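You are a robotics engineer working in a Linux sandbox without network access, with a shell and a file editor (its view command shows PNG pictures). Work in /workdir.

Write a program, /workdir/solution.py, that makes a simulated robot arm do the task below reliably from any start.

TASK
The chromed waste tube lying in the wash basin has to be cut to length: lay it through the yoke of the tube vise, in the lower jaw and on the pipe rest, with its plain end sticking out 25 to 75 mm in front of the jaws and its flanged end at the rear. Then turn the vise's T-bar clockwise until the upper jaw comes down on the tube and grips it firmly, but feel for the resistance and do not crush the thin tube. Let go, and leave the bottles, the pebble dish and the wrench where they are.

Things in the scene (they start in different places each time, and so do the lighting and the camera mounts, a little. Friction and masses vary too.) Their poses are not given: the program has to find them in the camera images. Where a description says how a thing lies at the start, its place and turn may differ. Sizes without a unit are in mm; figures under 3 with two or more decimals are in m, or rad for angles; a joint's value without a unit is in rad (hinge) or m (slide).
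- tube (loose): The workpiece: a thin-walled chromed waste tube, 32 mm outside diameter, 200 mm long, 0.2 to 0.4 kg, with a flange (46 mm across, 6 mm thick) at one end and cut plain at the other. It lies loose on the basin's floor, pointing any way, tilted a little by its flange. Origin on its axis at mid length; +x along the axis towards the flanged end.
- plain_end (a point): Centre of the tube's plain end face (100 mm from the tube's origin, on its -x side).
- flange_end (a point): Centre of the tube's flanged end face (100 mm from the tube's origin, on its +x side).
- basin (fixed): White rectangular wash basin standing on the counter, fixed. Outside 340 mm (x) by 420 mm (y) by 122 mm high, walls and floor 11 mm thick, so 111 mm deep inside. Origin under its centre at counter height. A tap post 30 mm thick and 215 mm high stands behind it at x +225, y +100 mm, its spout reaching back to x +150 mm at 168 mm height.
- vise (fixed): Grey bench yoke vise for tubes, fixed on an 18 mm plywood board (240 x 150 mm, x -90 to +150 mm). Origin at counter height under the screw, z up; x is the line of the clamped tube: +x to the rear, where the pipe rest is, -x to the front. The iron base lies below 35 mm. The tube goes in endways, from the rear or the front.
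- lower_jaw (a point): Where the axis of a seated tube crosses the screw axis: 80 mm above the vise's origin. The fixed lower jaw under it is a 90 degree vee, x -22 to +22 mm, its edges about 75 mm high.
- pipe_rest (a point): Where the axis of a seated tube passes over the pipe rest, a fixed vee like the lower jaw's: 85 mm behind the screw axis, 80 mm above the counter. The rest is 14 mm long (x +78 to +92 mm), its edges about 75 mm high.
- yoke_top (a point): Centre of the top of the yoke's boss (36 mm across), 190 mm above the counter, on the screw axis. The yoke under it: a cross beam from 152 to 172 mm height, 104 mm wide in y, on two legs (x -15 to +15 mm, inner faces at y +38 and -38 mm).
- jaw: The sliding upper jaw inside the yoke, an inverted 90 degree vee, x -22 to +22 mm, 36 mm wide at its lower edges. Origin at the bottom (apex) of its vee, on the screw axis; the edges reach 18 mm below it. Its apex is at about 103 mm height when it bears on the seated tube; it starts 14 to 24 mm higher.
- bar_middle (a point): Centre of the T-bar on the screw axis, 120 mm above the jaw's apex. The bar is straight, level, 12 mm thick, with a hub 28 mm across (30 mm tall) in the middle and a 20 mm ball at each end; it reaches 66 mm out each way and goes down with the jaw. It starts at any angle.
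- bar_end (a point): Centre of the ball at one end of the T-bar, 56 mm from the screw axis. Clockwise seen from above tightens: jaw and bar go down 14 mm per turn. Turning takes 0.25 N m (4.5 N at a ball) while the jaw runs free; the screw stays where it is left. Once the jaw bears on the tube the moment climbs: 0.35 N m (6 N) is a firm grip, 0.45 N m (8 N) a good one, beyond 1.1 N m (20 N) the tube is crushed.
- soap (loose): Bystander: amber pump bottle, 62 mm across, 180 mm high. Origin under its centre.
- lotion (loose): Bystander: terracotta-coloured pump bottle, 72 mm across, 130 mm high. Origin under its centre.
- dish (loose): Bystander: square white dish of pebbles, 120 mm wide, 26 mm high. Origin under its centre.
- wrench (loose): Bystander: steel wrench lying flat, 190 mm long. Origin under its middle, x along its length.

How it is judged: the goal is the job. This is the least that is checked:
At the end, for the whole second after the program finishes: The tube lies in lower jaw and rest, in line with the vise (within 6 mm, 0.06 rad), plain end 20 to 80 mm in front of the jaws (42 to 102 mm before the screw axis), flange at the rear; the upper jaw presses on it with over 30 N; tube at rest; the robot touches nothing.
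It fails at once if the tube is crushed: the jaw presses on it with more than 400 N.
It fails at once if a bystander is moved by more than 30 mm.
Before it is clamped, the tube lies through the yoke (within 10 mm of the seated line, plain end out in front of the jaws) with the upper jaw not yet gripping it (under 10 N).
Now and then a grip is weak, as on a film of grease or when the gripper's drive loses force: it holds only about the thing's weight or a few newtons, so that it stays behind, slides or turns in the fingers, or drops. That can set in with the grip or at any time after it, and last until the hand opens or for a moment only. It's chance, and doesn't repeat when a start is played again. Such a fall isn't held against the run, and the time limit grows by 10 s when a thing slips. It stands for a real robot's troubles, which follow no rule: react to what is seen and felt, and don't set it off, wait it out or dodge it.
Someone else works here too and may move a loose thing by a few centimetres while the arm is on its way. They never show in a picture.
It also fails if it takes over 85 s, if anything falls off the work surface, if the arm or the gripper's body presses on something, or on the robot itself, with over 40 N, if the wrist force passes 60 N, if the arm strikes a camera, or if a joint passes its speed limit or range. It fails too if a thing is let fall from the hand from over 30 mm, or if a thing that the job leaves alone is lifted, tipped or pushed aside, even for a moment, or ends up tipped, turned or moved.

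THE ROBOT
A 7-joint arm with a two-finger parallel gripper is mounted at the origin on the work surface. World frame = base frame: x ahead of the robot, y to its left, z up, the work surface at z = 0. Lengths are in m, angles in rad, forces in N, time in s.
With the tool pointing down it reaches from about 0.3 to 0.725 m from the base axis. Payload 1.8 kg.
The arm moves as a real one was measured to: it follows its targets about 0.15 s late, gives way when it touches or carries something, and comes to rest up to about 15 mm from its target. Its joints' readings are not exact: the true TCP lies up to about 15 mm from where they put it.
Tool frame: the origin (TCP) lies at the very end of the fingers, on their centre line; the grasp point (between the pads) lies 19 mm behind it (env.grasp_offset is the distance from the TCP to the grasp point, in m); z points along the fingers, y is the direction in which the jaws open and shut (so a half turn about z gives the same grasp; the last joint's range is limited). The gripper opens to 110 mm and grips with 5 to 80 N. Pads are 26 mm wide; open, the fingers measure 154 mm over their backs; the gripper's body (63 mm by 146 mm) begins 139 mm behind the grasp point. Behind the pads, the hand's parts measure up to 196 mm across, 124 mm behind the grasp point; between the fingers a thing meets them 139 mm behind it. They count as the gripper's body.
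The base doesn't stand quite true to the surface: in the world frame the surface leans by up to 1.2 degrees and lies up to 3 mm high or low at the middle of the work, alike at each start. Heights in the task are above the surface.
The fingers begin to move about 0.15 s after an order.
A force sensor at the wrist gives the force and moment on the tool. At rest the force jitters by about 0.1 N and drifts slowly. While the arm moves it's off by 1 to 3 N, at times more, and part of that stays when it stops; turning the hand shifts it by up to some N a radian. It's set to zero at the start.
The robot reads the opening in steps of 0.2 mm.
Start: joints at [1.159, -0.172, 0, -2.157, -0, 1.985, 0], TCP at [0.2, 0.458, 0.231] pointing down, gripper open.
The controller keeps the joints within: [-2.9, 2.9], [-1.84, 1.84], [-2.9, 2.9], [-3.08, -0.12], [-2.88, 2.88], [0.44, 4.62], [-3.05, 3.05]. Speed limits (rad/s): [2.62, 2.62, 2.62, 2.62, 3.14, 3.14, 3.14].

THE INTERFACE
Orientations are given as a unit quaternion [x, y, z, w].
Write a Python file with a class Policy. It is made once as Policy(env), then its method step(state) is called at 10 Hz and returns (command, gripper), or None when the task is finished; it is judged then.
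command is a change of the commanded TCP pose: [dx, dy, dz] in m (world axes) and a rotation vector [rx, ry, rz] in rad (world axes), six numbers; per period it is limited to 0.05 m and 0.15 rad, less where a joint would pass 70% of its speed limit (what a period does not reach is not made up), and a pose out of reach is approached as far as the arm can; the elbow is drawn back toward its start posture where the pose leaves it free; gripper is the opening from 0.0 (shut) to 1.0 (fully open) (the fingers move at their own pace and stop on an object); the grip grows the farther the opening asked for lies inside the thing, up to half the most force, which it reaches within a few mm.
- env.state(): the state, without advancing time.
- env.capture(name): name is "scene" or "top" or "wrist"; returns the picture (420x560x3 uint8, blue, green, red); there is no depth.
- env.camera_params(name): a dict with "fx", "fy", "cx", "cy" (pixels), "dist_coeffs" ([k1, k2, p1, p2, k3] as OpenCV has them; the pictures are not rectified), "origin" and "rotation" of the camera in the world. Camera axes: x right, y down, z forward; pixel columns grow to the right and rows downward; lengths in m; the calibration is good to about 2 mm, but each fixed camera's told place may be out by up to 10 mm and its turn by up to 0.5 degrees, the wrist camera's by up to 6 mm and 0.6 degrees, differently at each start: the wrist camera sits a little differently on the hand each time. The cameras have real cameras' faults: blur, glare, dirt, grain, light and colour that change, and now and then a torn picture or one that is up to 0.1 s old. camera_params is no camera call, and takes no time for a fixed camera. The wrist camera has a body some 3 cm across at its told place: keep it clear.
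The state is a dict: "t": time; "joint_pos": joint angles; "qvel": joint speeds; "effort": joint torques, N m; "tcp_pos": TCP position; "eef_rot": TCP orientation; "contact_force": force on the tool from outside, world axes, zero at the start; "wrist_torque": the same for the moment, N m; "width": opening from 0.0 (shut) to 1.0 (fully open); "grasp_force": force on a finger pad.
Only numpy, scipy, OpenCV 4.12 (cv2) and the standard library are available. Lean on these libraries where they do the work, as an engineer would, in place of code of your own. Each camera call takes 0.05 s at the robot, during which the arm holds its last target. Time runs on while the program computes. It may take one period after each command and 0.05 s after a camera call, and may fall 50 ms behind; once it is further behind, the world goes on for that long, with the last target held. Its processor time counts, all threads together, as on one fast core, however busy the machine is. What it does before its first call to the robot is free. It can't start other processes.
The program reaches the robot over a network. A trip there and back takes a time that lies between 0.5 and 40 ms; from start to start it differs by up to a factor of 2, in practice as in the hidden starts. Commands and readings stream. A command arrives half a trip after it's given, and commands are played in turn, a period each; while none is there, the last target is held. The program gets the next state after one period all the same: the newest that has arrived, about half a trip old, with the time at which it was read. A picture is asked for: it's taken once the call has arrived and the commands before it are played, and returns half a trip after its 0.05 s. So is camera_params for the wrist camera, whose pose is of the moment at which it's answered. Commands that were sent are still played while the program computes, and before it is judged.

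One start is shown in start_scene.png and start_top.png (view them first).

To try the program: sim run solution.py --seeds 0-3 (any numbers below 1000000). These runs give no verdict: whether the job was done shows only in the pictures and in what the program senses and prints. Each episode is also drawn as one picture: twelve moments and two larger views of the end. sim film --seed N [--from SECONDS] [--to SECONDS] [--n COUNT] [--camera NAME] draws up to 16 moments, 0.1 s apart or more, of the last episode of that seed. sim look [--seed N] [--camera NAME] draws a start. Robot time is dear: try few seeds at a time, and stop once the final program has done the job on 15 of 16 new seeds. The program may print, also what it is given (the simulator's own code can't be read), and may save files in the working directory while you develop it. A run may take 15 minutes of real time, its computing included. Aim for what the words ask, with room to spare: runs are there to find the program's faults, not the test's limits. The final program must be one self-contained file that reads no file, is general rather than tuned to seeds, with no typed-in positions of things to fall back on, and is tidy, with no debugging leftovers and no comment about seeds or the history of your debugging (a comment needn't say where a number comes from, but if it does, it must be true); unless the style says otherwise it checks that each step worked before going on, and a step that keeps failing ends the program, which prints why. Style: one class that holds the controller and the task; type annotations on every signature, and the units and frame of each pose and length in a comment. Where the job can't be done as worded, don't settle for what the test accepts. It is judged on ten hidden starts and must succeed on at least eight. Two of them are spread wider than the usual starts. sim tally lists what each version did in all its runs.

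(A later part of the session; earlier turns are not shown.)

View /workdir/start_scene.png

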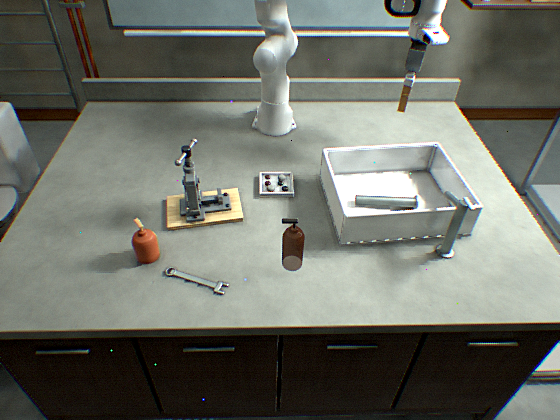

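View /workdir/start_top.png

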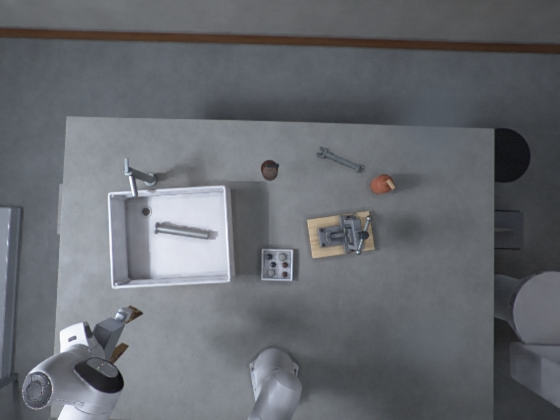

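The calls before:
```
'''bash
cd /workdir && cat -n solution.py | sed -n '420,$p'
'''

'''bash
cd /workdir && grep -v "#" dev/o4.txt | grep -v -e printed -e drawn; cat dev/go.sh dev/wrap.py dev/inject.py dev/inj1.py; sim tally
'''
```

```text
   420	    shifts = grid_of(ticks, ticks, [0.0])
   421	    starts = []
   422	    for yaw in np.arange(0, np.pi, 0.04):
   423	        scores = edge_match(view, edges, bar_outline(view.origin, np.append(guess, yaw)), shifts).mean(-1)
   424	        starts.append((np.append(guess + shifts[scores.argmax()], yaw), scores.max()))
   425	    starts.sort(key=lambda fit: -fit[1])
   426	    return best_of(maximise(lambda p: edge_match(view, edges, bar_outline(view.origin, p)).mean(),
   427	                            start + (0.0, 0.0, dz, 0.0), [0.001, 0.001, 0.004, 0.02])
   428	                   for start, _ in starts[:2] for dz in (-0.005, 0.005))
   429	
   430	
   431	def tube_outline(eye: Array, middle: Array, axis: Array) -> Outline:
   432	    """Outline of a tube from an eye (m), both in one frame; its points are SIDES, PLAIN_END and FLANGE."""
   433	    offset = eye - middle
   434	    along = offset @ axis
   435	    distance = np.linalg.norm(offset - along * axis)
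   436	    near = (offset - along * axis) / distance
   437	    side = np.cross(axis, near)
   438	    plain, neck, back = (middle + x * axis for x in (-TUBE_HALF, TUBE_HALF - FLANGE_THICK, TUBE_HALF))
   439	    sine = TUBE_RADIUS / distance
   440	    flanks = [TUBE_RADIUS * (sine * near + sign * np.sqrt(1 - sine ** 2) * side) for sign in (-1, 1)]
   441	    parts = [segment(plain + flank, neck - 0.006 * axis + flank, 12) for flank in flanks]
   442	    # The outline follows the near half of an end that faces away from the eye, else the far half.
   443	    parts.append(arc(plain, TUBE_RADIUS * near * (1 if along > -TUBE_HALF else -1), TUBE_RADIUS * side,
   444	                     np.linspace(-1.2, 1.2, 10)))
   445	    outer, wide = FLANGE_RADIUS * near * (1 if along < TUBE_HALF else -1), FLANGE_RADIUS * side
   446	    parts.append(arc(back, outer, wide, np.linspace(-1.2, 1.2, 14)))
   447	    parts.append(arc(neck, -outer, wide, np.array([-1.3, -1.15, -1.0, -0.85, 0.85, 1.0, 1.15, 1.3])))
   448	    parts += [segment(neck + tip, back + tip, 3) for tip in (wide, -wide)]
   449	    return join(parts)
   450	
   451	
   452	def tube_match(view: View, edges: Array, tube: Array, shifts: Array = NO_SHIFT) -> Array:
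   453	    """How well sharp edges fit a tube pose; shifts as in edge_steps."""
   454	    match = edge_match(view, edges, tube_outline(view.origin, tube[:3], tube_axis(tube)), shifts)
   455	    return 0.35 * match[..., SIDES].mean(-1) + 0.2 * match[..., PLAIN_END].mean(-1) + 0.45 * match[..., FLANGE].mean(-1)
   456	
   457	
   458	def rough_tubes(view: View, centre: Array, half: float, allowed: Region) -> list[Array]:
   459	    """Places of long round things at the height of a centre (m, world), within `half` m, likeliest first."""
   460	    pixel = (view.origin[2] - centre[2]) / view.K[0, 0]  # m
   461	    cell, r, h = 0.003, TUBE_RADIUS, TUBE_HALF
   462	
   463	    def respond(plan: Array) -> Array:
   464	        edges = lengthwise(plan, 0.04)
   465	        halves = [box_mean(edges, cell, xs, (-r - 0.004, r + 0.004)) for xs in ((-h, 0.0), (0.0, h))]
   466	        beyond = sum(box_mean(edges, cell, (x - 0.015, x + 0.015), (-r, r)) for x in (-h - 0.025, h + 0.025))
   467	        return np.mean(halves, axis=0) + np.min(halves, axis=0) - 0.5 * np.maximum(beyond, 0)
   468	
   469	    smooth = cv2.GaussianBlur(brightness(view), (0, 0), 0.4 * cell / pixel)
   470	    places: list[Array] = []
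   471	    for place, _ in sweep([(view, smooth)], centre, half + 0.14, cell, np.arange(0, np.pi, 0.07), respond, allowed):
   472	        if all(np.linalg.norm(place[:2] - other[:2]) > 0.05 or abs(np.sin(place[3] - other[3])) > 0.3
   473	               for other in places):
   474	            places.append(place)
   475	    return places
   476	
   477	
   478	def fit_tube(view: View, edges: Array, rough: Array, floor: float, leaning: bool) -> tuple[Array, float]:
   479	    """Pose of a tube whose ends are within 35 mm of those at a rough place.
   480	
   481	    It lies on a floor at about the height `floor` (m, world), or, if `leaning`, may have one end raised.
   482	    """
   483	    level = np.append(rough, LYING_PITCH)
   484	    points, directions = tube_outline(view.origin, rough[:3], tube_axis(level))
   485	    ticks = np.arange(-0.035, 0.0351, 0.00125)
   486	    shifts = grid_of(ticks, ticks, [0.0])
   487	    rays = []  # from the camera to likely spots of each end
   488	    for part, x in ((PLAIN_END, -TUBE_HALF), (FLANGE, TUBE_HALF)):
   489	        scores = edge_match(view, edges, (points[part], directions[part]), shifts).mean(-1)
   490	        table = scores.reshape(len(ticks), -1)
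   491	        peaks = np.flatnonzero(table == cv2.dilate(table, np.ones((3, 3))))
   492	        likely = peaks[np.argsort(-scores[peaks])[:7 if leaning else 10]]
   493	        rays.append(rough[:3] + x * tube_axis(level) + shifts[likely] - view.origin)
   494	
   495	    starts = [level]
   496	    rises = np.arange(-0.12, 0.121, 0.03) if leaning else np.zeros(1)  # m, of the flange over the plain end
   497	    for plain, flange, rise in product(*rays, rises):
   498	        flange = flange * (1 + rise / flange[2])
   499	        span = flange - plain
   500	        scale = 2 * TUBE_HALF / np.linalg.norm(span)  # a tube that looks long is near the camera
   501	        low_end = view.origin[2] + scale * min(plain[2], flange[2]) - TUBE_RADIUS
   502	        if abs(low_end - floor) < 0.035:
   503	            starts.append(np.r_[view.origin + scale * (plain + flange) / 2, np.arctan2(span[1], span[0]),
   504	                                np.arctan2(span[2], np.hypot(span[0], span[1]))])
   505	
   506	    def score(p: Array) -> float:
   507	        return tube_match(view, edges, p if leaning else np.append(p[:4], LYING_PITCH))
   508	
   509	    starts.sort(key=score, reverse=True)
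   510	    steps = [0.001, 0.001, 0.004, 0.01, 0.05][:5 if leaning else 4]
   511	    best, match = best_of(maximise(score, start[:len(steps)], steps) for start in starts[:2])
   512	    return (best if leaning else np.append(best, LYING_PITCH)), match
   513	
   514	
   515	def find_tube(view: View, spot: Array, half: float, allowed: Region, leaning: bool) -> tuple[Array, float]:
   516	    """Pose of the tube within `half` m of a spot (m, world) on the floor; `leaning` as in fit_tube."""
   517	    edges = sharp_edges(view)
   518	    fits = []
   519	    for rough in rough_tubes(view, spot + (0.04 if leaning else LYING_HEIGHT) * UP, half, allowed)[:4]:
   520	        fits += [fit_tube(view, edges, rough + (0.0, 0.0, 0.0, turn), spot[2], leaning) for turn in (0.0, np.pi)]
   521	        if best_of(fits)[1] > 0.4:
   522	            break
   523	    return best_of(fits)
   524	
   525	
   526	def find_held_tube(view: View, hold: Array, reach: float) -> tuple[Array, float]:
   527	    """The hold, with its offset measured within `reach` m, by the tube's ends in a view in the tool frame."""
   528	    middle, axis = held_tube(hold)
   529	    near, side = np.cross(axis, (0.0, 1.0, 0.0)), np.array([0.0, 1.0, 0.0])
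   530	    near *= np.sign(near @ (view.origin - middle))
   531	    rings = [(-TUBE_HALF, TUBE_RADIUS, 1.2), (TUBE_HALF, FLANGE_RADIUS, 0.7),  # m along, m radius, rad in sight
   532	             (TUBE_HALF - FLANGE_THICK, FLANGE_RADIUS, 0.7), (TUBE_HALF - FLANGE_THICK, TUBE_RADIUS, 1.0)]
   533	    outline = join(arc(middle + x * axis, r * near, r * side, np.linspace(-seen, seen, 12)) for x, r, seen in rings)
   534	    trials = grid_of(np.arange(-reach, reach + 1e-6, 0.0005), [-0.001, 0.0, 0.001], [-0.002, 0.0, 0.002])
   535	    matches = edge_match(view, sharp_edges(view), outline, trials @ np.array([-axis, side, near]))
   536	    scores = matches.reshape(len(trials), len(rings), -1).mean(-1) @ (0.35, 0.25, 0.2, 0.2)
   537	    return hold + (trials[scores.argmax(), 0], 0.0, 0.0), scores.max()
   538	
   539	
   540	def find_seated_tube(view: View, vise: Array) -> tuple[float, float]:
   541	    """How far (m) the plain end of a tube seated in the vise at a place sticks out in front of the jaws."""
   542	    trials = grid_of(np.arange(-0.01, 0.1, 0.001), np.arange(-0.005, 0.0051, 0.001), [-0.006, -0.003, 0.0, 0.003])
   543	    flush = np.r_[to_world(vise, [TUBE_HALF - JAW_HALF, 0.0, SEAT_HEIGHT]), vise[3], 0.0]
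   544	    scores = tube_match(view, sharp_edges(view), flush, (trials * (-1, 1, 1)) @ turn_about_z(vise[3]).T)
   545	    return trials[scores.argmax(), 0], scores.max()
   546	
   547	
   548	def find_fingers(view: View, opening: float) -> tuple[Array, float]:
   549	    """Shift (m, tool frame) of the fingers at an opening (m) from where a view in the tool frame puts them."""
   550	    y = opening / 2
   551	    outline = join([segment((-PAD_HALF, -y, -0.05), (-PAD_HALF, -y, -0.003), 12),
   552	                    segment((-0.011, -y, 0.0), (0.011, -y, 0.0), 12), segment((0.011, y, 0.0), (-0.011, y, 0.0), 12),
   553	                    segment((-PAD_HALF, y, -0.003), (-PAD_HALF, y, -0.05), 12)])
   554	    orange, shift, match = yellowness(view), np.zeros(3), 0.0
   555	    for blur in (5.0, 1.2):
   556	        slopes = gradient(orange, blur) * blur
   557	        shift, match = maximise(lambda p: np.tanh(edge_steps(view, slopes, outline, p)[0] / 0.25).mean(),
   558	                                shift, np.array([0.0008, 0.0008, 0.0016]) * blur)
   559	    return shift, match
   560	
   561	
   562	# ---------------------------------------------------------------- controller and task
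   563	
   564	class Policy:
   565	    """The controller and the task, which runs as a generator of one command per period."""
   566	
   567	    PERIOD = 0.1  # s
   568	    GRIP = np.array([0.047, 0.013, 0.105])  # hold aimed for; its dip keeps the wrist camera off the T-bar
   569	    OPENING = 0.062  # m, clears the flange
   570	    CARRY_HEIGHT = 0.22  # m, of the TCP over the counter: the tube clears rim, spout and bottles
   571	    SAFE_HEIGHT = 0.30  # m, world: the TCP clears everything
   572	    RELEASE_X = 0.116  # m, vise frame: the fingers stand just behind the pipe rest
   573	    STICK_OUT = 0.050  # m in front of the jaws
   574	    CRANK_RADIUS = 0.043  # m from the screw axis, between hub and ball
   575	    CRANK_DEPTH = 0.016  # m, of the fingertips below the bar's middle
   576	    TIGHT = 0.52  # N m on the screw
   577	    FORCE_LIMIT = 32.0  # N, at which any step is broken off
   578	
   579	    def __init__(self, env: Any) -> None:
   580	        cv2.setNumThreads(1)
   581	        self.env = env
   582	        self.state: dict = {}
   583	        self.forces: deque = deque(maxlen=3)  # N, world: on the tool in the last periods
   584	        self.task = self._run()
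   585	        self.opening = FULL_OPENING  # m, asked of the gripper
   586	        self.pose = np.zeros(6)  # hand pose wanted now
   587	        self.trail: deque = deque(maxlen=3)  # hand poses wanted in the last periods
   588	        self.shortfall = np.zeros(6)  # m and rad, world: integral of the arm's error
   589	        self.urge = np.zeros(7)  # N m per joint, against friction
   590	        self.trim = np.zeros(6)  # m and rad, world: what both add to the arm's target
   591	        self.sent = (np.zeros(3), Rotation.identity())  # the arm's target: m and turn, world
   592	        self.force_limit = self.FORCE_LIMIT  # N
   593	        self.camera_shift = np.zeros(3)  # m, tool frame: correction of the wrist camera's told place
   594	        self.basin = np.zeros(4)  # place
   595	        self.vise = np.zeros(4)  # place
   596	        self.hold: Optional[Array] = None  # None while the hand is empty
   597	        self.laid: Optional[Array] = None  # tube pose at which the tube was put down for a new grip
   598	        self.lost_at: Optional[Array] = None  # m, world: where the tube was when it was last lost
   599	
   600	    def step(self, state: dict) -> Optional[tuple[Array, float]]:
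   601	        """One period: the change of the commanded pose (m, rad, world) and the opening, or None at the end."""
   602	        self.state = state
   603	        self.forces.append(self.force)
   604	        command = next(self.task, None)
   605	        return None if command is None else (command, self.opening / FULL_OPENING)
   606	
   607	    def _report(self, message: object) -> None:
   608	        """Print a message with the time."""
   609	        print(f"{self.state['t']:.1f} s: {message}")
   610	
   611	    # ------------------------------------------------------------ sensing
   612	
   613	    @property
   614	    def tcp(self) -> Array:
   615	        """Measured TCP position (m, world)."""
   616	        return np.asarray(self.state["tcp_pos"])
   617	
   618	    @property
   619	    def axes(self) -> Array:
   620	        """Measured tool-to-world rotation matrix."""
   621	        return Rotation.from_quat(self.state["eef_rot"]).as_matrix()
   622	
   623	    @property
   624	    def force(self) -> Array:
   625	        """Force on the tool (N, world)."""
   626	        return np.asarray(self.state["contact_force"])
   627	
   628	    @property
   629	    def wrench(self) -> Array:
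   630	        """Force on the tool (N, world) and its moment about the wrist (N m, world)."""
   631	        return np.r_[self.force, self.state["wrist_torque"]]
   632	
   633	    def _look(self, name: str) -> View:
   634	        """A picture from a camera, with the camera's pose in the world."""
   635	        image, told = self.env.capture(name), self.env.camera_params(name)
   636	        K = np.array([[told["fx"], 0, told["cx"]], [0, told["fy"], told["cy"]], [0, 0, 1]])
   637	        view = View(image=cv2.undistort(cv2.medianBlur(image, 3), K, np.asarray(told["dist_coeffs"])), K=K,
   638	                    origin=np.array(told["origin"]), axes=Rotation.from_quat(told["rotation"]).as_matrix())
   639	        if name == "wrist":
   640	            self.state = self.env.state()
   641	            view.origin += self.axes @ self.camera_shift
   642	        return view
   643	
   644	    def _in_tool_frame(self, view: View) -> View:
   645	        """A wrist view, with the camera's pose in the tool frame."""
   646	        origin, axes = self.camera
   647	        return View(image=view.image, K=view.K, origin=origin + self.camera_shift, axes=axes)
   648	
   649	    def _tube_in_vise(self) -> Array:
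   650	        """Middle of the held tube (m, vise frame)."""
   651	        return to_local(self.vise, self.tcp + self.axes @ held_tube(self.hold)[0])
   652	
   653	    def _screw_moment(self, bar: Array, load: Array) -> float:
   654	        """Moment (N m) with which the T-bar at a place resists, from its load (as in wrench) on the tool."""
   655	        wrist = self.tcp - WRIST_TO_TCP * self.axes[:, 2]
   656	        # The sideways force is read from its moment on the long fingers, which is the quieter signal.
   657	        force = np.array([-load[4], load[3], 0.0]) / (wrist[2] - self.tcp[2] - self.CRANK_DEPTH)
< truncated lines 239-464 >
...r_under(tube[:3]), 0.07, around(tube, 0.08),
   884	                                    self.lost_at is not None)
   885	            if match < 0.27:
   886	                raise RuntimeError("the tube is not where it seemed to be")
   887	            seen_from, grip = grip, self._grip_pose(tube)
   888	            if np.linalg.norm(grip[:2] - seen_from[:2]) < 0.025 and abs(grip[3] - seen_from[3]) < 0.2:
   889	                break
   890	        else:
   891	            raise RuntimeError("the tube is somewhere else at each look")
   892	        if clearance(grip, self.OPENING, obstacles(self.basin, self.vise)) < -0.005:
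   893	            raise RuntimeError("there is no room for the hand where the tube lies")
   894	        if self.lost_at is None:  # the counter's height as the arm reads it
   895	            self.vise[2] = tube[2] - LYING_HEIGHT - BASIN_WALL
   896	
   897	        yield from self._move(self._drawn_back(grip, 0.048), speed=0.09)
   898	        if (yield from self._feel(grip, 0.06, 6.0)):
   899	            if np.linalg.norm(self.tcp - grip[:3]) > 0.01:
   900	                raise RuntimeError("the fingers were stopped on their way down to the tube")
   901	            yield from self._move(self._drawn_back(self.pose, 0.004), speed=0.05)
   902	        else:
   903	            yield from self._settle(0.002, 0.8)
   904	        yield from self._set_opening(0.0)
   905	        if not 0.024 < self.state["width"] * FULL_OPENING < 0.035 or self.state["grasp_force"] < 15:
   906	            raise RuntimeError("the fingers did not close firmly on the tube")
   907	        depth = (self.tcp - tube[:3] - self.GRIP[0] * tube_axis(tube)) @ self.axes[:, 2]
   908	        dip = np.arcsin(-tube_axis(tube) @ self.axes[:, 2])
   909	        hold, match = find_held_tube(self._in_tool_frame(self._look("wrist")), np.array([self.GRIP[0], depth, dip]), 0.03)
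   910	        if match < 0.15 or not 0.035 < hold[0] < 0.07:
   911	            raise RuntimeError("the tube does not lie in the fingers as it should")
   912	        self.hold = hold
   913	
   914	    def _check_hold(self, view: Optional[View] = None) -> None:
   915	        """Make sure, in a wrist view or a new one, that the tube has neither slid nor turned in the fingers."""
   916	        for _ in range(2):
   917	            hold, match = find_held_tube(self._in_tool_frame(view or self._look("wrist")), self.hold, 0.015)
   918	            if match > 0.13 and abs(hold[0] - self.hold[0]) < 0.005:
   919	                return
   920	            view = None
   921	        raise RuntimeError("the tube has moved in the fingers")
   922	
   923	    def _sight_vise(self, reach: float, with_height: bool = True) -> View:
   924	        """Refine the vise's place with the wrist camera, by `reach` m at most; returns the view."""
   925	        for _ in range(3):
   926	            view = self._look("wrist")
   927	            place, match = fit_board(view, self.vise, reach, with_height)
   928	            if match > 0.12 and abs(place[2] - self.vise[2]) < 0.025 and abs(place[3] - self.vise[3]) < 0.15:
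   929	                self.vise = place
   930	                return view
   931	        raise RuntimeError("the wrist camera does not show the vise's board")
   932	
   933	    def _carry(self) -> Steps:
   934	        """Bring the tube in line behind the yoke, just above the pipe rest."""
   935	        lifted = self._drawn_back(self.pose, 0.12)
   936	        yield from self._move(lifted, np.r_[lifted[:2], self.CARRY_HEIGHT, lifted[3], self.hold[2], 0.0])
   937	        self._check_hold()
   938	        if not -0.05 < self.hold[2] < 0.4:
   939	            raise RuntimeError("the tube lies too steeply in the fingers")
   940	        yield from self._move(self._tube_at_vise(0.21, 0.0, self.CARRY_HEIGHT))
   941	        yield from self._settle(0.01)
   942	        self._check_hold(self._sight_vise(0.035))
   943	        yield from self._move(self._tube_at_vise(0.15, 0.0, 0.165), self._tube_at_vise(0.146, 0.0, 0.1), speed=0.16)
   944	        yield from self._settle(0.003, 0.8)
   945	        self._check_hold(self._sight_vise(0.01))
   946	
   947	    def _thread(self) -> Steps:
   948	        """Pass the tube through the yoke and lay it down; returns where its flanged end is (m, vise x)."""
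   949	        touched = yield from self._feel(self._tube_at_vise(0.143, 0.0, SEAT_HEIGHT - 0.02), 0.022, 2.2)
   950	        error = self._tube_in_vise()[2] - SEAT_HEIGHT
   951	        if not touched or error > 0.011:
   952	            raise RuntimeError("the tube does not meet the pipe rest where it should")
   953	        self.vise[2] += error
   954	        x = self.RELEASE_X - self.hold[0]
   955	        for y, z in ((0.0, 0.012), (0.0, 0.016), (0.0, 0.008), (0.004, 0.012), (-0.004, 0.012)):  # m off the seat
   956	            # A run-up gives the joints time to come unstuck before the plain end reaches the jaws.
   957	            yield from self._move(self._tube_at_vise(0.15, y, SEAT_HEIGHT + z), speed=0.05)
   958	            blocked = yield from self._feel(self._tube_at_vise(x, y, SEAT_HEIGHT + z), 0.035, 6.0)
   959	            if not blocked or self._tube_in_vise()[0] < x + 0.008:
   960	                break
   961	            yield from self._move(self._tube_at_vise(0.135, y, SEAT_HEIGHT + z), speed=0.05)
   962	            self._check_hold()
   963	        else:
   964	            raise RuntimeError("the tube will not go through the yoke")
   965	        yield from self._feel(self._tube_at_vise(x, 0.0, SEAT_HEIGHT - 0.004), 0.02, 2.5)
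   966	        hold, match = find_held_tube(self._in_tool_frame(self._look("wrist")), self.hold, 0.03)
   967	        if match > 0.2:
   968	            self.hold = hold
   969	        middle = self._tube_in_vise()[0]
   970	        if middle > REST_MIDDLE:
   971	            raise RuntimeError("the tube has stayed behind and would tip off the pipe rest")
   972	        self.lost_at, self.hold = to_world(self.vise, [0.18, 0.0, 0.0]), None
   973	        yield from self._set_opening(self.OPENING)
   974	        return middle + TUBE_HALF
   975	
   976	    def _push(self, flange: float) -> Steps:
   977	        """Push the lying tube to length by its flanged end, now at `flange` m in vise x, and check by sight."""
   978	        low, end = SEAT_HEIGHT - 0.012, 2 * TUBE_HALF - JAW_HALF - self.STICK_OUT + PAD_HALF
   979	        for _ in range(3):
   980	            behind = max(flange + PAD_HALF, end) + 0.016
   981	            if self.pose[2] > self.CARRY_HEIGHT:
   982	                yield from self._move(self._hand_at_vise(behind, self.SAFE_HEIGHT), self._hand_at_vise(behind, 0.13))
   983	            yield from self._feel(self._hand_at_vise(behind, low), 0.1, 10.0)
   984	            yield from self._set_opening(0.0)
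   985	            if not (yield from self._feel(self._hand_at_vise(end, low), 0.05, 10.0)):
   986	                yield from self._settle(0.003, 0.5)
   987	            yield from self._move(self._hand_at_vise(end + 0.02, low + 0.005), speed=0.1)
   988	            yield from self._move(self._hand_at_vise(end + 0.01, 0.28), self._hand_at_vise(0.09, self.SAFE_HEIGHT))
   989	            yield from self._settle(0.01)
   990	            stick_out, match = find_seated_tube(self._sight_vise(0.012, with_height=False), self.vise)
   991	            if match > 0.15 and abs(stick_out - self.STICK_OUT) < 0.017:
   992	                self._report(f"the tube lies in the vise, {stick_out * 1e3:.0f} mm out")
   993	                return
   994	            if match > 0.15 and stick_out < self.STICK_OUT:
   995	                flange = 2 * TUBE_HALF - JAW_HALF - stick_out
   996	        raise RuntimeError("the tube is not seen to lie in the vise as asked")
   997	
   998	    def _sight_bar(self) -> Steps:
   999	        """Look down on the T-bar; returns its place."""
  1000	        for x in (0.09, 0.06, 0.12):
  1001	            above = self._hand_at_vise(x, self.SAFE_HEIGHT)
  1002	            if np.linalg.norm(above[:3] - self.pose[:3]) > 0.01:
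  1003	                yield from self._move(self._raised(0.28), above, speed=0.18)
  1004	                yield from self._settle(0.01)
  1005	            view = self._look("wrist")
  1006	            bar, match = best_of(find_bar(view, self.vise[:3] + z * UP) for z in (BAR_CLAMPED, BAR_OPEN))
  1007	            if match > 0.28:
  1008	                return bar
  1009	        raise RuntimeError("the T-bar is not to be seen")
  1010	
  1011	    def _clamp(self) -> Steps:
  1012	        """Crank the T-bar clockwise with the shut fingers until the jaw grips the tube."""
  1013	        self.opening = 0.0
  1014	        bar = yield from self._sight_bar()
  1015	        gap = bar[2] - self.vise[2] - BAR_CLAMPED  # m
  1016	        start = bar[3] + 1.3
  1017	        start += np.pi * np.round(wrap(self.vise[3] - start) / np.pi)
  1018	
  1019	        def crank(turned: float, lift: float = 0.0, lag: float = 0.0) -> Array:
  1020	            """Hand pose after a turn (rad), the fingertips just under the sinking bar but for a lift (m).
  1021	
  1022	            It lies on the tangent at fingers that lag by an angle (rad), so as not to pull them inwards.
  1023	            """
  1024	            sunk = np.clip(SCREW_LEAD * (turned - 1.0), 0.0, max(gap, 0.0) + 0.004)
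  1025	            out = self.CRANK_RADIUS / np.cos(np.clip(lag, 0.0, 0.7)) * heading(start - turned)
  1026	            return np.r_[bar[:3] + out + (lift - self.CRANK_DEPTH - sunk) * UP, self.pose[3:]]
  1027	
  1028	        yield from self._move(crank(0.0, 0.05), speed=0.15)
  1029	        yield from self._settle(0.005, 0.5)
  1030	        if (yield from self._feel(crank(0.0), 0.08, 8.0)):
  1031	            raise RuntimeError("the fingers were stopped on their way down beside the T-bar")
  1032	        yield from self._settle(0.004, 0.6)
  1033	        free = self.wrench
  1034	        turned, moment = 0.0, 0.0
  1035	        while moment < self.TIGHT:
  1036	            if turned > (max(gap, 0.0) + 0.016) / SCREW_LEAD:
  1037	                raise RuntimeError("the T-bar turns on without resistance")
  1038	            stride = 0.13 if SCREW_LEAD * turned < gap - 0.001 else 0.065  # slowly where the jaw may bear
  1039	            turned += stride
  1040	            x, y = (self.tcp - bar[:3])[:2]
  1041	            lag = wrap(np.arctan2(y, x) - start + turned) - 2.7 * stride
  1042	            self.shortfall[:3] = turn_about_z(-stride) @ self.shortfall[:3]  # the load turns with the bar
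  1043	            yield from self._command(crank(turned, lag=lag))
  1044	            if self._screw_moment(bar, self.wrench - free) > self.TIGHT:
  1045	                yield from self._wait(0.3)
  1046	                moment = self._screw_moment(bar, self.wrench - free)
  1047	        yield from self._move(crank(turned - 0.4), crank(turned - 0.8), speed=0.09)
  1048	        bar = yield from self._sight_bar()
  1049	        height = bar[2] - self.vise[2]
  1050	        if abs(height - BAR_CLAMPED) > 0.008:
  1051	            raise RuntimeError(f"the T-bar resists at {height * 1e3:.0f} mm, where the jaw is not on the tube")
  1052	        self._report(f"clamped with {moment:.2f} N m, T-bar at {height * 1e3:.0f} mm")
  1053	
  1054	    # ------------------------------------------------------------ recovery
  1055	
  1056	    def _recover(self) -> Steps:
  1057	        """Stop pressing, put the tube down if it is still in the hand, and get the hand clear."""
  1058	        yield from self._relax()
  1059	        if self.hold is not None:
  1060	            try:
  1061	                yield from self._put_down()
  1062	                return
  1063	            except RuntimeError as trouble:
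  1064	                self._report(trouble)
  1065	                yield from self._relax()
  1066	        if self.hold is None:
  1067	            self.force_limit = np.inf
  1068	            if self.pose[2] < 0.15:
  1069	                yield from self._set_opening(self.OPENING)
  1070	                yield from self._move(self._drawn_back(self.pose, 0.1))
  1071	            yield from self._move(self._raised(self.SAFE_HEIGHT) * (1, 1, 1, 1, 0, 0))
  1072	            self.force_limit = self.FORCE_LIMIT
  1073	
  1074	    def _relax(self) -> Steps:
  1075	        """Come to a stop; if the hand presses on something, aim at where it is."""
  1076	        if np.linalg.norm(self.force) > 10.0:
  1077	            self._aim_at(np.r_[self.tcp, self.pose[3:]])
  1078	            self.shortfall, self.urge, self.trim = np.zeros(6), np.zeros(7), np.zeros(6)
  1079	        for _ in range(3):
  1080	            yield self._target(self.pose)
  1081	
  1082	    def _put_down(self) -> Steps:
  1083	        """Lay the tube flat in the middle of the basin, however it hangs in the fingers, and let go."""
  1084	        yaw, arm = self.pose[3], TUBE_HALF + self.hold[0]  # m from the fingers to the plain end
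  1085	        middle = self._floor_under(self.basin[:3]) + LYING_HEIGHT * UP
  1086	        flat = self._hand_pose(middle - self.hold[0] * heading(yaw) - 0.004 * UP, yaw, self.GRIP[2] - LYING_PITCH)
  1087	        route = []
  1088	        if not inside_basin(self.basin, 0.0)(self.tcp):
  1089	            x, y, z = self._tube_in_vise()
  1090	            if x < 0.2 and z < 0.19 and abs(y) < 0.03:  # back out of the yoke and from under the T-bar
  1091	                z = max(z, SEAT_HEIGHT + 0.008)
  1092	                yield from self._move(self._tube_at_vise(max(x, 0.14), 0.0, z), speed=0.06)
  1093	                route = [self._tube_at_vise(0.15, 0.0, 0.17), self._tube_at_vise(0.21, 0.0, 0.2)]
  1094	            route.append(np.r_[(route or [self.pose])[-1][:2], self.SAFE_HEIGHT, self.pose[3:]])
  1095	            route.append(np.r_[flat[:2], self.SAFE_HEIGHT, flat[3:]])
  1096	        yield from self._move(*route, np.r_[flat[:2], flat[2] + arm + 0.02, flat[3:]])
  1097	        yield from self._settle(0.01, 0.4)
  1098	        if (yield from self._feel(flat, 0.08, 3.0)):
  1099	            # The plain end is down: swing the hand down about it.
  1100	            hang = np.arcsin(np.clip((self.tcp[2] - flat[2]) / arm, 0.0, 1.0))
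  1101	            pivot = flat + np.r_[arm * np.cos(hang) * heading(yaw), 0.0, 0.0, 0.0]
  1102	            for angle in np.linspace(hang, 0.0, 4)[1:]:
  1103	                shift = arm * (np.sin(angle) * UP - np.cos(angle) * heading(yaw))
  1104	                if (yield from self._feel(pivot + np.r_[shift, 0.0, 0.0, 0.0], 0.08, 15.0)):
  1105	                    break
  1106	        middle[:2] = (self.tcp + self.hold[0] * heading(yaw))[:2]
  1107	        self.laid, self.hold = np.r_[middle, yaw + np.pi, LYING_PITCH], None
  1108	        yield from self._set_opening(self.OPENING)
  1109	        yield from self._move(self._drawn_back(self.pose, 0.05), speed=0.15)
```

```text
seed 42: ran (77.63 s, 8.38 s of it while the program computed)
  peaks (forces smoothed over 0.04 s; joint_speed as a share of its limit): {'wrist_N': 17.38, 'joint_speed': 0.5}
    INJECT {'delay': 8.210982577533997, 'width': np.float64(0.04), 'dur': np.float64(99.0), 't0': None, 'done': False}
    INJECT on at 16.1 [0.175 0.003 0.079]
    16.6 s: the tube has slipped out of the fingers
    23.0 s: the tube is not where it seemed to be
    62.1 s: the tube lies in the vise, 47 mm out
    75.8 s: clamped with 0.53 N m, T-bar at 222 mm
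seed 43: ran (41.87 s, 2.08 s of it while the program computed)
  peaks (forces smoothed over 0.04 s; joint_speed as a share of its limit): {'wrist_N': 17.6, 'joint_speed': 0.47}
    INJECT {'delay': 9.13436249281212, 'width': np.float64(0.0285), 'dur': np.float64(0.4), 't0': None, 'done': False}
    INJECT on at 16.9 [ 0.122 -0.     0.079]
    24.3 s: the tube lies in the vise, 48 mm out
    40.1 s: clamped with 0.58 N m, T-bar at 223 mm
seed 44: ran (42.71 s, 2.41 s of it while the program computed)
  peaks (forces smoothed over 0.04 s; joint_speed as a share of its limit): {'wrist_N': 19.56, 'joint_speed': 0.47}
    INJECT {'delay': 10.02078990380962, 'width': np.float64(0.0285), 'dur': np.float64(99.0), 't0': None, 'done': False}
    INJECT on at 19.3 [ 0.133 -0.     0.079]
    26.9 s: the tube lies in the vise, 49 mm out
    40.9 s: clamped with 0.64 N m, T-bar at 221 mm
seed 45: ran (72.08 s, 4.31 s of it while the program computed)
  peaks (forces smoothed over 0.04 s; joint_speed as a share of its limit): {'wrist_N': 18.95, 'joint_speed': 0.5}
    INJECT {'delay': 5.359354766642349, 'width': np.float64(0.0285), 'dur': np.float64(0.4), 't0': None, 'done': False}
    INJECT on at 20.6 [0.195 0.002 0.12 ]
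    23.3 s: the tube does not meet the pipe rest where it should
    52.4 s: the tube lies in the vise, 47 mm out
    70.3 s: clamped with 0.59 N m, T-bar at 224 mm
seed 46: ran (44.32 s, 2.02 s of it while the program computed)
  peaks (forces smoothed over 0.04 s; joint_speed as a share of its limit): {'wrist_N': 15.16, 'joint_speed': 0.48}
    INJECT {'delay': 6.642624916301929, 'width': np.float64(0.0285), 'dur': np.float64(0.4), 't0': None, 'done': False}
    INJECT on at 15.6 [ 0.19  -0.002  0.092]
    26.9 s: the tube lies in the vise, 48 mm out
    42.6 s: clamped with 0.60 N m, T-bar at 220 mm
seed 47: ran (73.93 s, 2.29 s of it while the program computed)
  peaks (forces smoothed over 0.04 s; joint_speed as a share of its limit): {'wrist_N': 22.15, 'joint_speed': 0.6}
    INJECT {'delay': 5.313947490244859, 'width': np.float64(0.029), 'dur': np.float64(99.0), 't0': None, 'done': False}
    INJECT on at 14.5 [0.196 0.002 0.096]
    28.0 s: the tube will not go through the yoke
    58.1 s: the tube lies in the vise, 48 mm out
    72.1 s: clamped with 0.73 N m, T-bar at 227 mm
seed 48: ran (46.86 s, 2.49 s of it while the program computed)
  peaks (forces smoothed over 0.04 s; joint_speed as a share of its limit): {'wrist_N': 15.73, 'joint_speed': 0.47}
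    INJECT {'delay': 10.683628772151447, 'width': np.float64(0.04), 'dur': np.float64(0.4), 't0': None, 'done': False}
    INJECT on at 25.3 [ 0.114 -0.002  0.069]
    30.9 s: the tube lies in the vise, 48 mm out
    45.1 s: clamped with 0.61 N m, T-bar at 224 mm
seed 49: ran (42.04 s, 2.35 s of it while the program computed)
  peaks (forces smoothed over 0.04 s; joint_speed as a share of its limit): {'wrist_N': 15.51, 'joint_speed': 0.44}
    INJECT {'delay': 6.692887090105122, 'width': np.float64(0.0285), 'dur': np.float64(0.4), 't0': None, 'done': False}
    INJECT on at 16.6 [ 0.196 -0.002  0.074]
    26.2 s: the tube lies in the vise, 48 mm out
    40.2 s: clamped with 0.56 N m, T-bar at 225 mm
8 run
cd /workdir; cat solution.py $2 dev/wrap.py > dev/run.py; sim run dev/run.py --seeds $1

import pickle,os,time,traceback
np.set_printoptions(precision=4,suppress=True,linewidth=200)
_P=Policy; _CUR=[None]
def _spy(name,fmt=None):
    f=globals()[name]
    def g(*a,**k):
        r=f(*a,**k); _CUR[0].dbg(name,r[0],r[1]); _CUR[0].CALLS.append((name,a if name not in('find_tube',) else (a[0],a[1],a[2],a[4]),r,_CUR[0].state['t'])); return r
    globals()[name]=g
for _n in 'find_basin find_vise fit_board find_bar find_tube find_held_tube find_seated_tube find_fingers'.split(): _spy(_n)
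class Policy(_P):
    def __init__(s,env):
        super().__init__(env); s.LOG=[]; s.V=[]; s.TXT=[]; s.CALLS=[]; s.M=[]; _CUR[0]=s
    def dbg(s,*a):
        t=' '.join(('%.3f'%x if isinstance(x,(float,np.floating)) else str(x)) for x in (s.state['t'],)+a); s.TXT.append(t); print('   #',t)
    def _look(s,n):
        v=super()._look(n); s.V.append((n,v,dict(s.state),None if s.hold is None else s.hold.copy(),s.vise.copy(),s.basin.copy())); return v
    def _feel(s,p,v,l):
        r=yield from super()._feel(p,v,l)
        s.dbg('feel',r,'err',s.tcp-p[:3],s.force.round(1),s._tube_in_vise() if s.hold is not None else ''); return r
    def _screw_moment(s,bar,load):
        m=super()._screw_moment(bar,load); s.M.append((s.state['t'],m,*load,*(s.tcp-bar[:3]),*s.axes[:2,2])); return m
    def step(s,st):
        try: r=super().step(st)
        except Exception:
            print(traceback.format_exc()); r=None
        s.LOG.append((dict(st),s.pose.copy(),s.trim.copy(),s.opening))
        if r is None or (st['t']>83 and not hasattr(s,'fn')):
            s.fn='/workdir/dev/d/run_%d.pk'%(time.time()*1000); print('   #',s.fn)
            pickle.dump((s.LOG,s.V,s.TXT,s.CALLS,s.M),open(s.fn,'wb'))
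        return r

import os as _os
_Q=Policy
class Policy(_Q):
    def step(s,st):
        r=super().step(st)
        if not hasattr(s,'inj'):
            g=np.random.default_rng(int.from_bytes(_os.urandom(4),'big'))
            s.inj=dict(delay=g.uniform(*DELAY),width=g.choice(WIDTH),dur=g.choice(DUR),t0=None,done=False); print('INJECT',s.inj)
        j=s.inj
        if r is None or j['done']: return r
        if s.hold is not None and j['t0'] is None: j['t0']=st['t']
        if j['t0'] is not None and st['t']>j['t0']+j['delay']:
            if 'on' not in j: j['on']=1; print('INJECT on at %.1f'%st['t'],to_local(s.vise,s.tcp).round(3))
            if st['t']>j['t0']+j['delay']+j['dur'] or s.opening>0.01 or s.hold is None: j['done']=True
            elif j['width']>.035 and st['width']*.11>.033: j['done']=True
            else: return r[0],j['width']/.11
        return r

import os as _os
_Q=Policy
class Policy(_Q):
    def step(s,st):
        r=super().step(st)
        if not hasattr(s,'inj'):
            g=np.random.default_rng(int.from_bytes(_os.urandom(4),'big'))
            s.inj=dict(delay=g.uniform(*DELAY),width=g.choice(WIDTH),dur=g.choice(DUR),t0=None,done=False); print('INJECT',s.inj)
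        j=s.inj
        if r is None or j['done']: return r
        if s.hold is not None and j['t0'] is None: j['t0']=st['t']
        if j['t0'] is not None and st['t']>j['t0']+j['delay']:
            if 'on' not in j: j['on']=1; print('INJECT on at %.1f'%st['t'],to_local(s.vise,s.tcp).round(3))
            if st['t']>j['t0']+j['delay']+j['dur'] or s.opening>0.01 or s.hold is None: j['done']=True
            elif j['width']>.035 and st['width']*.11>.033: j['done']=True
            else: return r[0],j['width']/.11
        return r
DELAY=(1.5,13);WIDTH=[.0285,.029,.04];DUR=[.4,99]
version 1, dev/survey.py: 1 runs, on seeds 3; peak wrist force 1 N, highest fall 0 mm, largest shift of a thing to be left alone 0 mm
version 2, dev/starts.py: 16 runs, on seeds 10-25; peak wrist force 0 N, highest fall 0 mm, largest shift of a thing to be left alone 0 mm
version 3, dev/run.py: 1 runs, on seeds 3; peak wrist force 19 N, highest fall 3 mm, largest shift of a thing to be left alone 1 mm
version 4, dev/run.py: 12 runs, on seeds 10-21; peak wrist force 3 N, highest fall 0 mm, largest shift of a thing to be left alone 0 mm
version 5, dev/run.py: 1 runs, on seeds 3; peak wrist force 22 N, highest fall 0 mm, largest shift of a thing to be left alone 0 mm
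version 6, dev/run.py: 4 runs, on seeds 10-13; peak wrist force 40 N, highest fall 1 mm, largest shift of a thing to be left alone 0 mm
version 7, dev/run.py: 3 runs, on seeds 10-12; peak wrist force 17 N, highest fall 0 mm, largest shift of a thing to be left alone 0 mm
version 8, dev/run.py: 12 runs, on seeds 14-25; peak wrist force 27 N, highest fall 3 mm, largest shift of a thing to be left alone 0 mm
version 9, dev/run.py: 14 runs, on seeds 23-24,30-41; peak wrist force 34 N, highest fall 0 mm, largest shift of a thing to be left alone 0 mm
version 10, dev/run.py: 8 runs, on seeds 42-49; peak wrist force 22 N, highest fall 4 mm, largest shift of a thing to be left alone 0 mm
The program as it stands hasn't run.
```

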